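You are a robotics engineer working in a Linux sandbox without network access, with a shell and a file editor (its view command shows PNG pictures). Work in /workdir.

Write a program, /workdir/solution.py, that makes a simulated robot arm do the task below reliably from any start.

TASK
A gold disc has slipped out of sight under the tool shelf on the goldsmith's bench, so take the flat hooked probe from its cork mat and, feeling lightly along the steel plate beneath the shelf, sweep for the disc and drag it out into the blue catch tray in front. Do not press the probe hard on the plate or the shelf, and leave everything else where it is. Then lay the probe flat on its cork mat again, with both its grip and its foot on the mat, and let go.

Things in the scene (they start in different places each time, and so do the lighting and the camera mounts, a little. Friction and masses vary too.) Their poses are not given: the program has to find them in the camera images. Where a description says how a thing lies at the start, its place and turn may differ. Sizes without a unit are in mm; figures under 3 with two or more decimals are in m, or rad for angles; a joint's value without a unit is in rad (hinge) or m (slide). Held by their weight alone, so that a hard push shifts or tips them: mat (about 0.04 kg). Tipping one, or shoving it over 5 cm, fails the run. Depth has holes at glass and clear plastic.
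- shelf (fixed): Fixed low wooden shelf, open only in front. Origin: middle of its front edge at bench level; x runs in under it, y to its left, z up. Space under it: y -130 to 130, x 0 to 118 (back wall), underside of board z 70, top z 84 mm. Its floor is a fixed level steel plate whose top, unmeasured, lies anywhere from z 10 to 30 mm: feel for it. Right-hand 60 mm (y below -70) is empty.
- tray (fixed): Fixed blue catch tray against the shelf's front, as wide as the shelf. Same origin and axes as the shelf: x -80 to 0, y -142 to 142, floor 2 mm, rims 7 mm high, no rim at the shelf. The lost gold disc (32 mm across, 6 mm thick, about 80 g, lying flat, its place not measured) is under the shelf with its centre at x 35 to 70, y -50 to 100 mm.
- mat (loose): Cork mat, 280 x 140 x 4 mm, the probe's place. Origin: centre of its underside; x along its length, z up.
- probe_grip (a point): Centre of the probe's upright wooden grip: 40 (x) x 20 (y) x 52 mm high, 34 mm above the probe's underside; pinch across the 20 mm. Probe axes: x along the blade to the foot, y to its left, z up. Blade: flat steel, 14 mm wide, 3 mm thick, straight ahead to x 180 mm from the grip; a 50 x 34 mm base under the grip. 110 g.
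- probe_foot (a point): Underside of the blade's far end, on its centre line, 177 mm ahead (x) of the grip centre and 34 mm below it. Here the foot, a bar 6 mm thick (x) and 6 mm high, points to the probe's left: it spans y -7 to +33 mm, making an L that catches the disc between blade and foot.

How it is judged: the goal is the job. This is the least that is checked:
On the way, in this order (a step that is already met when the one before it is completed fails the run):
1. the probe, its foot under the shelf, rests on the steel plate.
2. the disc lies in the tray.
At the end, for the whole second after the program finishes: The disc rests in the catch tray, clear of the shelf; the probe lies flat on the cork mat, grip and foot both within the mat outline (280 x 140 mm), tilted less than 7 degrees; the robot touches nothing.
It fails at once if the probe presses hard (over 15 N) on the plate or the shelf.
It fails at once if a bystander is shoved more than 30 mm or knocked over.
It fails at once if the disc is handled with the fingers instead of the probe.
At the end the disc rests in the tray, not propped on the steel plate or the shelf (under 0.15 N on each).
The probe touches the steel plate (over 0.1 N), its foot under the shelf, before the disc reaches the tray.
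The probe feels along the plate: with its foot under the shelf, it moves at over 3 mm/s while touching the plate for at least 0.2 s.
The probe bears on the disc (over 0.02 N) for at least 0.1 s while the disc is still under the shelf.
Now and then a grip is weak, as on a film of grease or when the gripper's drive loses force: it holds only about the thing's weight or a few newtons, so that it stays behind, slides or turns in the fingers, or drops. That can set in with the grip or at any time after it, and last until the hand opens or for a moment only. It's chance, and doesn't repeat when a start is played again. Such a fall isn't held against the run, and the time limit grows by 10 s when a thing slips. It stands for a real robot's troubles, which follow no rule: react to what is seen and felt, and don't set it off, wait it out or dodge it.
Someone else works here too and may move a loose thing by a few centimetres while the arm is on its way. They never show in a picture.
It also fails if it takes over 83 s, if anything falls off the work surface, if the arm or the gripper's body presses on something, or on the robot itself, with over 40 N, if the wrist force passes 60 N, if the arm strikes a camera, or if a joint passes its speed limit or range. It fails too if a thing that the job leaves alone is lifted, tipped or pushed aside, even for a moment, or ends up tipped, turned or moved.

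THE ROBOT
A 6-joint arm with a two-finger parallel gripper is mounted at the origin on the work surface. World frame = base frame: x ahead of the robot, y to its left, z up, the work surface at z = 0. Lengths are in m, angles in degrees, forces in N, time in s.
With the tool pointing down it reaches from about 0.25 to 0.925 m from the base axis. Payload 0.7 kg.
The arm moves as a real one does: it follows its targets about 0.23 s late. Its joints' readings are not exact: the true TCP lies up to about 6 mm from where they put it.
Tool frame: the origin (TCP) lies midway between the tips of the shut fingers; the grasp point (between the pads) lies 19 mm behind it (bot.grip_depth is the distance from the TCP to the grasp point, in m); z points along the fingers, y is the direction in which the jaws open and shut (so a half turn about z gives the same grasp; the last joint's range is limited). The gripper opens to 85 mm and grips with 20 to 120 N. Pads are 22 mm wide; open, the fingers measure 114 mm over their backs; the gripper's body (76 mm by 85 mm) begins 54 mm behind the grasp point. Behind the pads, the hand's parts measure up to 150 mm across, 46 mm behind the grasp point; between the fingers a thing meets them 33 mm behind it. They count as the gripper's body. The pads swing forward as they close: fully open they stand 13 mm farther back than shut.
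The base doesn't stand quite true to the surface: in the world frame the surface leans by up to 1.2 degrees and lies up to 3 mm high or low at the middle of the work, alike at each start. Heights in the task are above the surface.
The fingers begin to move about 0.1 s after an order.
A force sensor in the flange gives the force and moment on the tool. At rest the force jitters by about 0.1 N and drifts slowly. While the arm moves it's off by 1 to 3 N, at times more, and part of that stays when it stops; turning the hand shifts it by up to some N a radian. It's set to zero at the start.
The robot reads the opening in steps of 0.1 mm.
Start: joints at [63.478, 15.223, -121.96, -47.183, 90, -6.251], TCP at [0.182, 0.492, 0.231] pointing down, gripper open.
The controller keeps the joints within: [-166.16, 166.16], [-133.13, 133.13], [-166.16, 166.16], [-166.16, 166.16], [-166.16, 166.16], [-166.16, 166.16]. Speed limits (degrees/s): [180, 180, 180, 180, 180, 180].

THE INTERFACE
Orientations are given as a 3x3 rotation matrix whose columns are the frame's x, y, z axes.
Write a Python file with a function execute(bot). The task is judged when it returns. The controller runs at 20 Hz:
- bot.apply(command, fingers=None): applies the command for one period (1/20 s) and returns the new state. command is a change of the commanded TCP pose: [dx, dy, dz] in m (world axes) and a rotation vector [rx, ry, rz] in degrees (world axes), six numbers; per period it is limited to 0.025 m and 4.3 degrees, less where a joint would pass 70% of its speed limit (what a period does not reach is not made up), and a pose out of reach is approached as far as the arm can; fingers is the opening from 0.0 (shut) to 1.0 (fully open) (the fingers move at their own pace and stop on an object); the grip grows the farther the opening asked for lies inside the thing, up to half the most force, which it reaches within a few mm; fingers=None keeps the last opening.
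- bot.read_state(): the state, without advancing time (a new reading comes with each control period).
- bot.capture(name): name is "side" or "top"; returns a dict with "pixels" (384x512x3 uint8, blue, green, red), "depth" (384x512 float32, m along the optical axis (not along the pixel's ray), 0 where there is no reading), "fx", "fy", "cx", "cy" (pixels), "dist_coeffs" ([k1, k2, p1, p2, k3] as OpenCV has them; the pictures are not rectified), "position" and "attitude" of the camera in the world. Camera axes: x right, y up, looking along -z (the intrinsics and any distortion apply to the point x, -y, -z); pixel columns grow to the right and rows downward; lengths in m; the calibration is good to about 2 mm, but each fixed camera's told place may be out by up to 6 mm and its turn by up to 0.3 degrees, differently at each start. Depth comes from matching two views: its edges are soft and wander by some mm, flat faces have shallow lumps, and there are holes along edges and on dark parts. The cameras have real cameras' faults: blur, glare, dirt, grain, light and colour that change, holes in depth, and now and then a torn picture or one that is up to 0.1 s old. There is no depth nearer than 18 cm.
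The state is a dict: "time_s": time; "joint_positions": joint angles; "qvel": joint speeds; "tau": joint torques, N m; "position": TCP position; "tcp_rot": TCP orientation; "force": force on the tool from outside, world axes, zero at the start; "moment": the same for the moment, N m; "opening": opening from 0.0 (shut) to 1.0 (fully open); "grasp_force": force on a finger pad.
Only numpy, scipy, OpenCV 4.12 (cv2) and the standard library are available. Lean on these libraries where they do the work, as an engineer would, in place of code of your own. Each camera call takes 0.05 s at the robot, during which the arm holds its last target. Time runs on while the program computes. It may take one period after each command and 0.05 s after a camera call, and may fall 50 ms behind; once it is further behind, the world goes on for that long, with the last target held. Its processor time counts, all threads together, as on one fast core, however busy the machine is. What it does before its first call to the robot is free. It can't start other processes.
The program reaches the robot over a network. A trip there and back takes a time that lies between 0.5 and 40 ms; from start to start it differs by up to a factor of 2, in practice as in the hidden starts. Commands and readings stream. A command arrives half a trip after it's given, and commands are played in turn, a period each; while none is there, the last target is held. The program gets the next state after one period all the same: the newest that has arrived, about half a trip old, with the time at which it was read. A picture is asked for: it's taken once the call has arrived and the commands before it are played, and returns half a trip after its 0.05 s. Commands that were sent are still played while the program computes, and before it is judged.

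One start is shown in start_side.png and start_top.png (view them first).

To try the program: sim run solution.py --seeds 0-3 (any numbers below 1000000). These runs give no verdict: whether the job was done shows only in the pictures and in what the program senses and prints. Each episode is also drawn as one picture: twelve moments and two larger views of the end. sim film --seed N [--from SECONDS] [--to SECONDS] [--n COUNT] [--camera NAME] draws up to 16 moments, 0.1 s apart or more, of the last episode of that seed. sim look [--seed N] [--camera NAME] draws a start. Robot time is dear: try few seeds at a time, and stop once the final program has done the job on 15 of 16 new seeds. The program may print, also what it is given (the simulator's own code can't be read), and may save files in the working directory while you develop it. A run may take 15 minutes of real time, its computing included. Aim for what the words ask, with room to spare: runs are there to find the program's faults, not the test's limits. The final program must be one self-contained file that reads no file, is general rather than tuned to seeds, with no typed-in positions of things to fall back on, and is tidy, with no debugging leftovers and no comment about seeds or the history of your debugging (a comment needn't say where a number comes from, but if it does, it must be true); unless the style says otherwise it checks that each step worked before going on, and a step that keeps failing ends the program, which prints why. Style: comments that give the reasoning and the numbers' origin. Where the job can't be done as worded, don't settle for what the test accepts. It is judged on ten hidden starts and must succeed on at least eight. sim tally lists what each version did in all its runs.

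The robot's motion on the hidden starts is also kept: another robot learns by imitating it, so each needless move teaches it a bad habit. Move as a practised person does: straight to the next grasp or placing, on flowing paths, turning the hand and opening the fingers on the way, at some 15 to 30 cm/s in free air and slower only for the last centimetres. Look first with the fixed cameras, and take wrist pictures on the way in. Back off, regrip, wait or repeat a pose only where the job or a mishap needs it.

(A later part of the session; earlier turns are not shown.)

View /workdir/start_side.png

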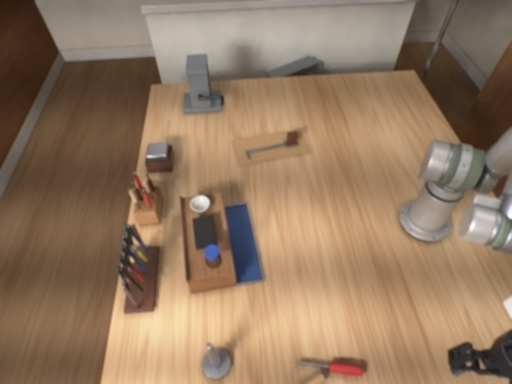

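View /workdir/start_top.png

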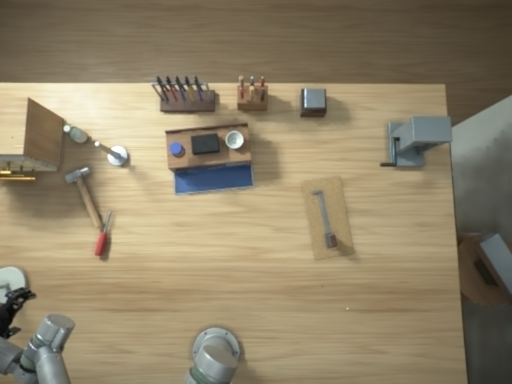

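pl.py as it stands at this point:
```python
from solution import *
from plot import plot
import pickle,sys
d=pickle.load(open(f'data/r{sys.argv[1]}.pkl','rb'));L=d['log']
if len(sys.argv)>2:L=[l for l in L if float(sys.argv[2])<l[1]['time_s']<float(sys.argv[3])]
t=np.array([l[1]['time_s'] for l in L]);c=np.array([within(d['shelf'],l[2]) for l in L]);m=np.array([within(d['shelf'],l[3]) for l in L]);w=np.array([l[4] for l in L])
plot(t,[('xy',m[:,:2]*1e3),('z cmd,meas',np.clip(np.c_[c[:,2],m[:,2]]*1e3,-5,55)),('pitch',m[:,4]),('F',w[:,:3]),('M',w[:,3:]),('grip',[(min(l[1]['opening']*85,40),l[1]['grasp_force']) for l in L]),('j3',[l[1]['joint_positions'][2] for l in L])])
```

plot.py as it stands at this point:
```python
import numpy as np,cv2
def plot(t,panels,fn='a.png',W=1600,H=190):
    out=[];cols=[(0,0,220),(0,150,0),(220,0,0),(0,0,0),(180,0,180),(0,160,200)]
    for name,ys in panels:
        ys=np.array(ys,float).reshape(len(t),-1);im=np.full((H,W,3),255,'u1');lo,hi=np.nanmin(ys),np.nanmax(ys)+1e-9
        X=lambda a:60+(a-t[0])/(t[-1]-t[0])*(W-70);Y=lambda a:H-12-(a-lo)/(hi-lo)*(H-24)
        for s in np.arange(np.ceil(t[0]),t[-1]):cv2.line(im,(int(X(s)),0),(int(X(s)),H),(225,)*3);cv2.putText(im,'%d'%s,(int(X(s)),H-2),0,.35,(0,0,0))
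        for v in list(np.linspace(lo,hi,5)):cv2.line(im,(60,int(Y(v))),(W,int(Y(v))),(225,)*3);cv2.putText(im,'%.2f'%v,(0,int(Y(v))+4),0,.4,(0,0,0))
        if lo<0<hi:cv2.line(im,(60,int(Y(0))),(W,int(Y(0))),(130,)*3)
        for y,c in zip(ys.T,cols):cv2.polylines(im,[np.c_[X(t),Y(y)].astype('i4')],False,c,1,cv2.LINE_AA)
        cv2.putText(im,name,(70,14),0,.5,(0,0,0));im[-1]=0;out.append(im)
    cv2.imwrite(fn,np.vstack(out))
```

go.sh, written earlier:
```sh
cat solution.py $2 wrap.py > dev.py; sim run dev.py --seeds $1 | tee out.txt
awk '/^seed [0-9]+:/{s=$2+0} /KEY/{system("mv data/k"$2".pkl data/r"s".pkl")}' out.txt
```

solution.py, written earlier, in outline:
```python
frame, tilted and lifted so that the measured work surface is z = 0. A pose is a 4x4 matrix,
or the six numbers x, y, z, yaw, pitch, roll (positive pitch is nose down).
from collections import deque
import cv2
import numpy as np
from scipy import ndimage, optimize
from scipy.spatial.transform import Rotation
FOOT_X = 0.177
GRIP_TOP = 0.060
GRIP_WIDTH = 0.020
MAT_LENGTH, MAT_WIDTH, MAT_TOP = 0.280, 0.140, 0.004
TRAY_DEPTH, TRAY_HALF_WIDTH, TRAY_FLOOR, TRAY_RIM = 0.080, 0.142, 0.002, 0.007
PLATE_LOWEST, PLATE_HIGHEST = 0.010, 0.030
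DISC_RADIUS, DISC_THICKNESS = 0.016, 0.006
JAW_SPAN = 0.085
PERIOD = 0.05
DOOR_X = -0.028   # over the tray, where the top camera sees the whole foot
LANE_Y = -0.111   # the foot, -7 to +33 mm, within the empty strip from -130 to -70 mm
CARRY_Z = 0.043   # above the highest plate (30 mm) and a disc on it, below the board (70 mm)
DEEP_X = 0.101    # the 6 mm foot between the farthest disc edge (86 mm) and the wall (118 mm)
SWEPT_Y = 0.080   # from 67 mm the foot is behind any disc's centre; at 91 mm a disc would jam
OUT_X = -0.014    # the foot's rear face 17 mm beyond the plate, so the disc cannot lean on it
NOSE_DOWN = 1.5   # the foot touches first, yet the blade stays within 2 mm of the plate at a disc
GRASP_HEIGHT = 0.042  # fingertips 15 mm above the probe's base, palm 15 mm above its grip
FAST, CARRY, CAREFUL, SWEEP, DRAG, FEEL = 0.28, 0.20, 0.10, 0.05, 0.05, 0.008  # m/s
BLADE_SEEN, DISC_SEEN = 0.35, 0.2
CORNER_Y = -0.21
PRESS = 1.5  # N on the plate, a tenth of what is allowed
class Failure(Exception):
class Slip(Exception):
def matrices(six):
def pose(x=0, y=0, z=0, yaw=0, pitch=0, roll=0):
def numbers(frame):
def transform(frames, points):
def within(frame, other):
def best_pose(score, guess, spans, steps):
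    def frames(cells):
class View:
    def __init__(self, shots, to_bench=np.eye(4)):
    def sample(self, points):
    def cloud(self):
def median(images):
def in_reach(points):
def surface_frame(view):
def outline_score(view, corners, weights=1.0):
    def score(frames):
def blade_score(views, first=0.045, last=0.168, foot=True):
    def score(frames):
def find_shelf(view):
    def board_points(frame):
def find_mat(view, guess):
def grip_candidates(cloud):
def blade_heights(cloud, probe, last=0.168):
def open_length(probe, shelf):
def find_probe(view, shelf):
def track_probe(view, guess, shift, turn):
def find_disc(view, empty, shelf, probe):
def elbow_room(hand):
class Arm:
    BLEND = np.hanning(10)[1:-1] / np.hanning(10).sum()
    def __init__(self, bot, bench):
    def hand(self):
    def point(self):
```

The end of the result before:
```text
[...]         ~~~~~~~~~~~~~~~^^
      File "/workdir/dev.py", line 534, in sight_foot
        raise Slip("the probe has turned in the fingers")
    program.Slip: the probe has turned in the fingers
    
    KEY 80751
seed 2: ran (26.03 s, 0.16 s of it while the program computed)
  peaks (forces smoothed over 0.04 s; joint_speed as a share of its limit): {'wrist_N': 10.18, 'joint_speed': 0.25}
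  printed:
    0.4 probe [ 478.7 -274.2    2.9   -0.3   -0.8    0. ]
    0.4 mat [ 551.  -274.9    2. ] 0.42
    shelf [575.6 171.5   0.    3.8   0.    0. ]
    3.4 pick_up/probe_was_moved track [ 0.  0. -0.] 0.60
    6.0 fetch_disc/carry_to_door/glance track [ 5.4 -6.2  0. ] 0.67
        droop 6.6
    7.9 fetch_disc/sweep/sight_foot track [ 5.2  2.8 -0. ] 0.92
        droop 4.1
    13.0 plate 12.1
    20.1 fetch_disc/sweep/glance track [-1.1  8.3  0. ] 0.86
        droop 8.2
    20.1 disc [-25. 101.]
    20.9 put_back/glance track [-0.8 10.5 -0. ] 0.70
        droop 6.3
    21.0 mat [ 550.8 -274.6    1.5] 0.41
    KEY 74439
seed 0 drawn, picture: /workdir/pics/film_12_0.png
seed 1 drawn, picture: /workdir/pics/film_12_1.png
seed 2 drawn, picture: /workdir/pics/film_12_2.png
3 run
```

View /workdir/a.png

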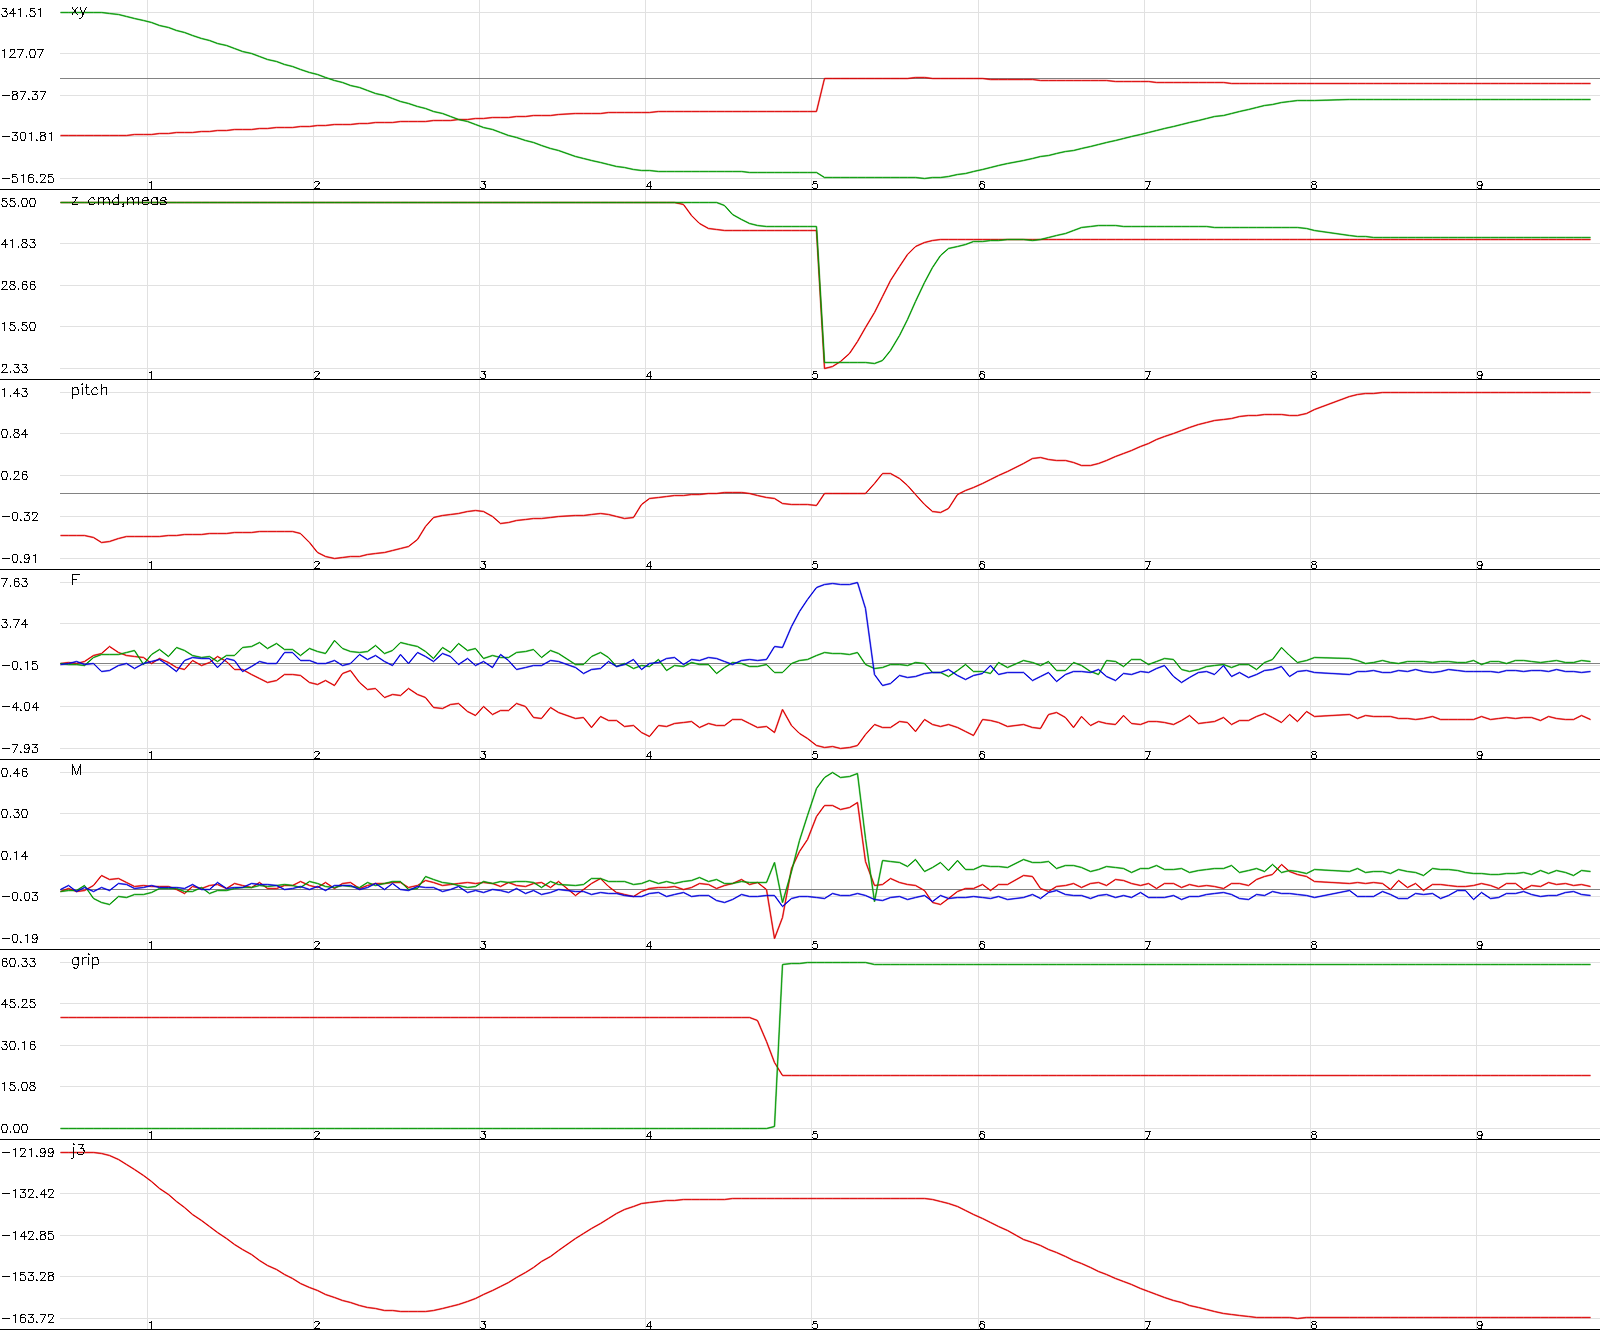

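```bash
cd /workdir; python3 pl.py 2 8 26; cp a.png b.png
cat > ex_door.py <<'E'

def _r(self):
    self.pick_up();self.carry_to_door();self.arm.wait(.55);self.look()
    self.arm.move(self.at(-.042,LANE_Y,CARRY_Z),.1);self.arm.wait(.55);self.look()
Job.run=_r
E
bash go.sh 0 ex_door.py >/dev/null
cat > vp.py <<'E'
from solution import *
import pickle,sys
T=[]
for a in sys.argv[1:]:
    s,ii=a.split(':');d=pickle.load(open(f'data/r{s}.pkl','rb'))
    for i in ii.split(','):
        w,sh,p,t=d['pics'][int(i)];v=View(sh,d['tb'])
        l=transform(np.linalg.inv(v.frame)@p,[[-.05,.04,0]])[0];u=tuple((v.intrinsics@l/l[2])[:2])
        g=cv2.applyColorMap((np.clip(np.nan_to_num(v.cloud()[...,2])/.1,0,1)*255).astype('u1'),cv2.COLORMAP_TURBO)
        im=np.hstack([cv2.resize(cv2.getRectSubPix(x,(110,90),u),None,fx=4,fy=4,interpolation=cv2.INTER_CUBIC) for x in(median([k['pixels'] for k in sh]),g)])
        cv2.putText(im,f'{s} {t:.1f} {w[-30:]}',(5,15),0,.5,(255,255,255));T.append(im)
if len(T)%2:T.append(T[0]*0)
cv2.imwrite('a.png',np.vstack([np.hstack(T[i:i+2]) for i in range(0,len(T),2)]))
E
python3 vp.py 0:1,2,3 1:2 2:2,3,4,5
```

View /workdir/a.png

View /workdir/b.png

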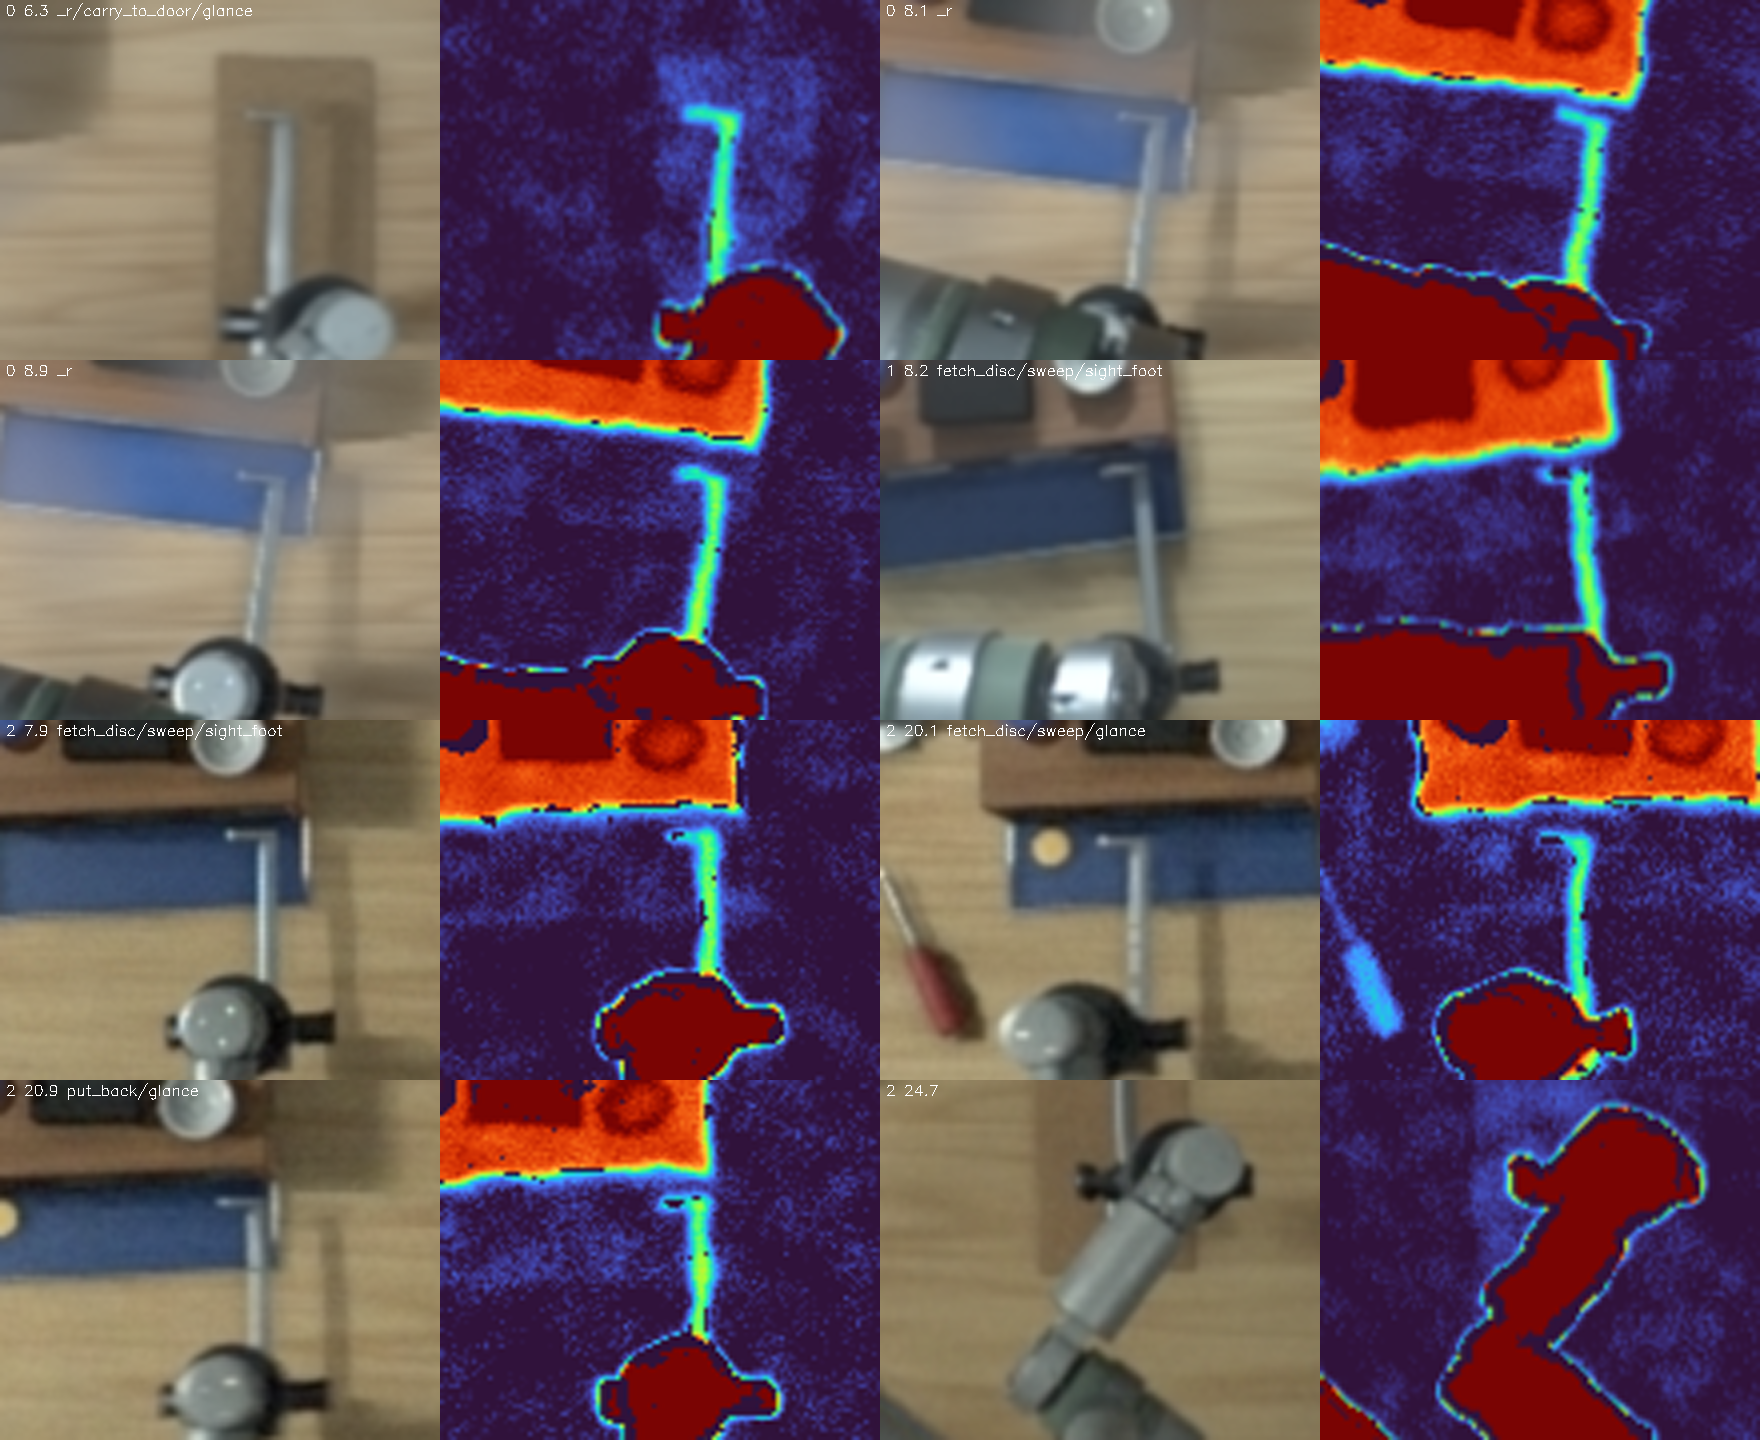

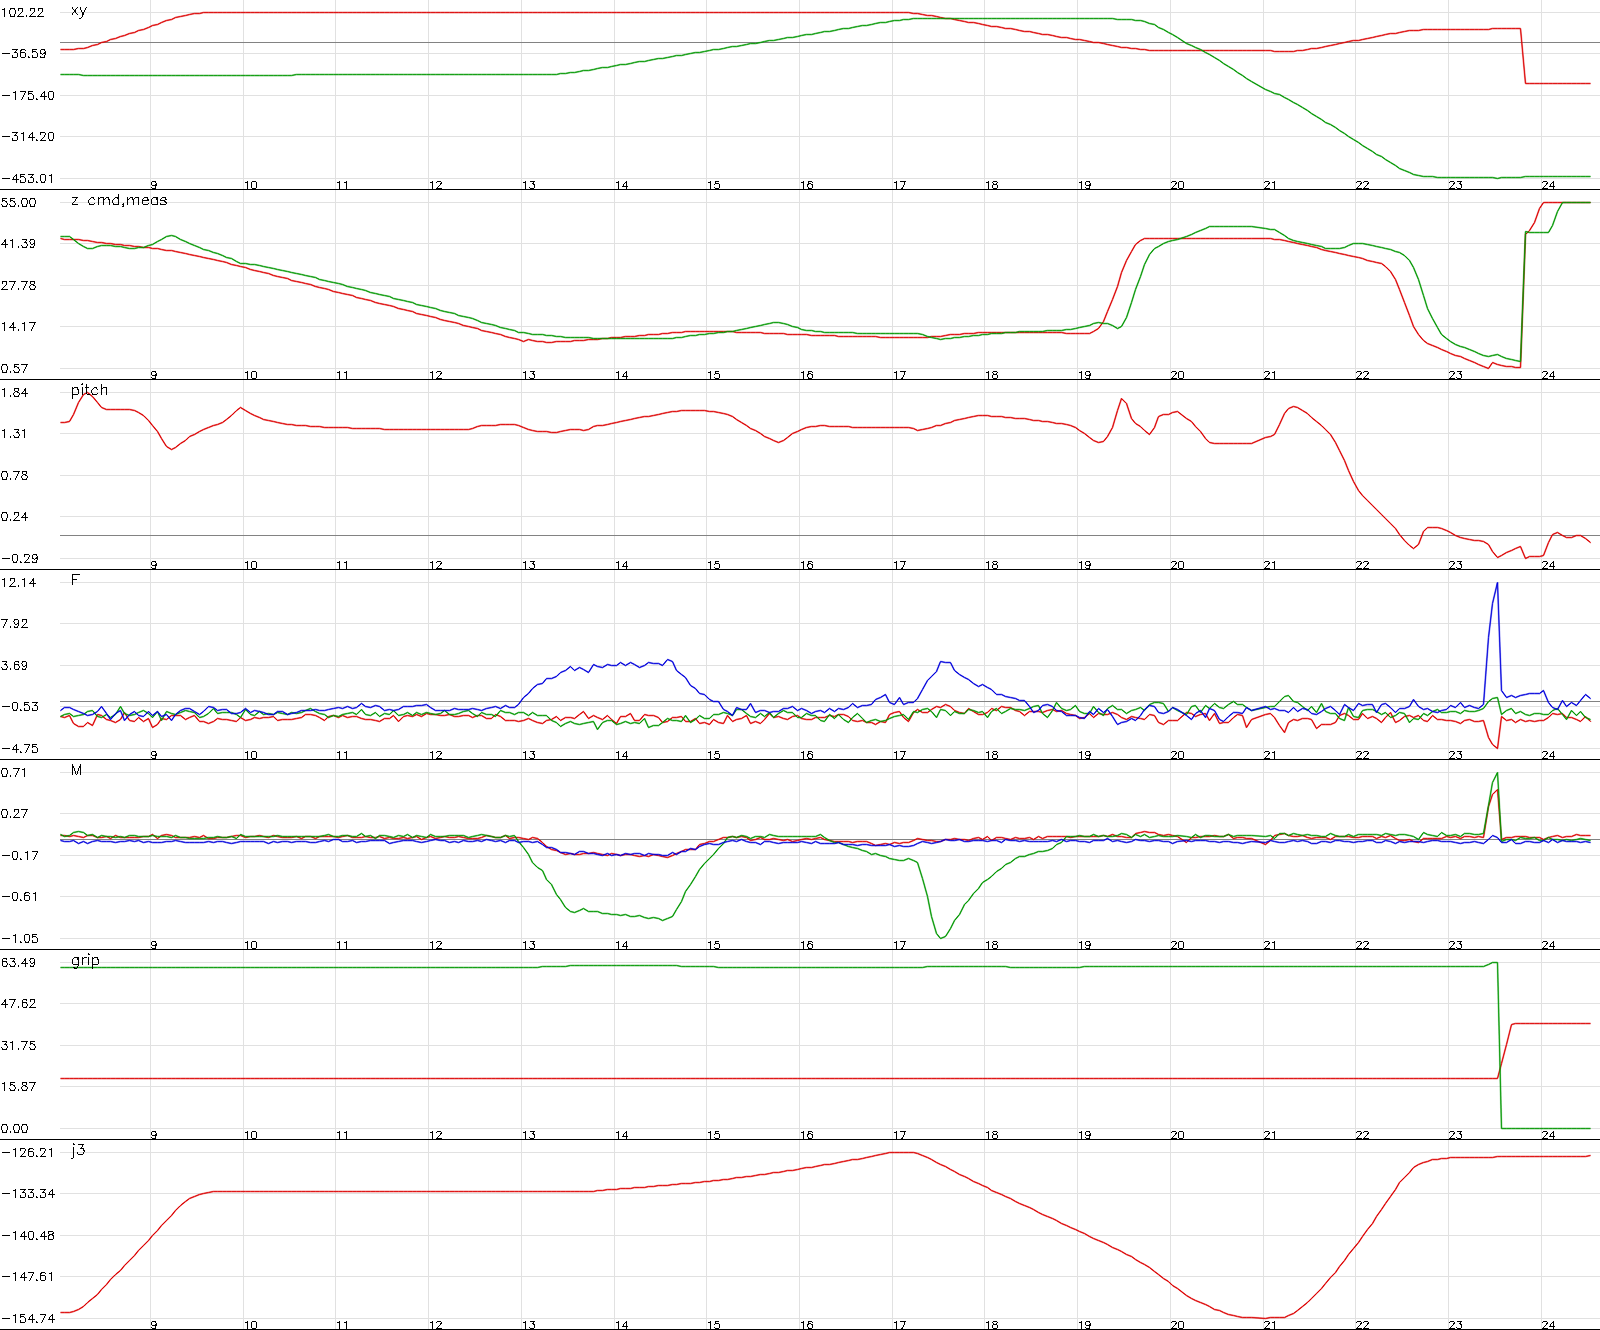

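```bash
cd /workdir; cat > jm.py <<'E'
from solution import *
import pickle
from plot import plot
def rot(ax,a):
    c,s=np.cos(a),np.sin(a);T=np.eye(4);i,j=(ax+1)%3,(ax+2)%3;T[i,i]=T[j,j]=c;T[i,j]=-s;T[j,i]=s;return T
def tr(*p):T=np.eye(4);T[:3,3]=p;return T
def FK(q):return tr(0,0,.2548)@rot(2,q[0])@tr(.0004,.0572,0)@rot(1,q[1])@tr(0,0,.4607)@rot(1,-q[2])@tr(0,0,.3438)@rot(1,q[3]-np.pi/2)@tr(.1669,0,0)@rot(0,q[4]-np.pi/2)@tr(0,0,-.2158)@rot(2,-q[5])@rot(0,np.pi)
def err(A,B):
    R=A[:3,:3]@B[:3,:3].T;return np.r_[A[:3,3]-B[:3,3],(R[2,1]-R[1,2])/2,(R[0,2]-R[2,0])/2,(R[1,0]-R[0,1])/2]
def IK(G,q,n=3):
    q=q.copy();f=FK(q);J=np.array([err(FK(q+1e-5*e),f)/1e-5 for e in np.eye(6)]).T
    for _ in range(n):q+=np.linalg.solve(J,err(G,FK(q)))
    return q
def joint(t,U,b,tau,q0,e0):
    tt=np.arange(t[0],t[-1],.01);u=np.interp(tt-.105,t,U);r=u[0];q=q0;I=0;o=[]
    for x in u:
        r+=(x-r)*.01/.135;I+=(r-q)*.01/tau;q=min(max(q,r+I-b),r+I+b);o.append((q+e0,r))
    o=np.array(o);return np.interp(t,tt,o[:,0]),np.interp(t,tt,o[:,1])
if __name__=='__main__':
    d=pickle.load(open('data/r2.pkl','rb'));L=[l for l in d['log'] if 8.5<l[1]['time_s']<19.4]
    def tcp(s):T=pose(*s['position']);T[:3,:3]=s['tcp_rot'];return T
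    def res(x):return np.concatenate([err(matrices(x[:6])@l[3]@matrices(x[6:])@pose(roll=180),tcp(l[1])) for l in L[::8]])
    x=optimize.least_squares(res,np.zeros(12)).x;print(x.round(3))
    t=np.array([l[1]['time_s'] for l in L]);Q=np.array([l[1]['joint_positions'] for l in L])
    U=np.degrees([IK(matrices(x[:6])@l[2]@matrices(x[6:])@pose(roll=180),np.radians(q),10) for l,q in zip(L,Q)]);P=[]
    for j in(1,2,3):
        r=optimize.least_squares(lambda p:(joint(t,U[:,j],p[0],p[1],Q[0,j],p[2])[0]-Q[:,j])[30:],[.2,.3,0],diff_step=.02);print(j+1,r.x)
        m,ref=joint(t,U[:,j],*r.x[:2],Q[0,j],r.x[2]);P+=[('q',Q[30:,j]),('err real, model',np.c_[Q[:,j]-ref,m-ref][30:])]
    plot(t[30:],P)
E
python3 jm.py
```

View /workdir/a.png

```text
[ 0.    -0.    -0.011 -0.    -0.648 -0.875 -0.182 -0.003  0.025 -0.009
 -0.177 -0.075]
2 [ 0.25547765  0.25789321 -0.05922792]
3 [0.25725285 0.20534778 0.0003012 ]
4 [ 0.1686984   0.17852636 -0.0138897 ]
```

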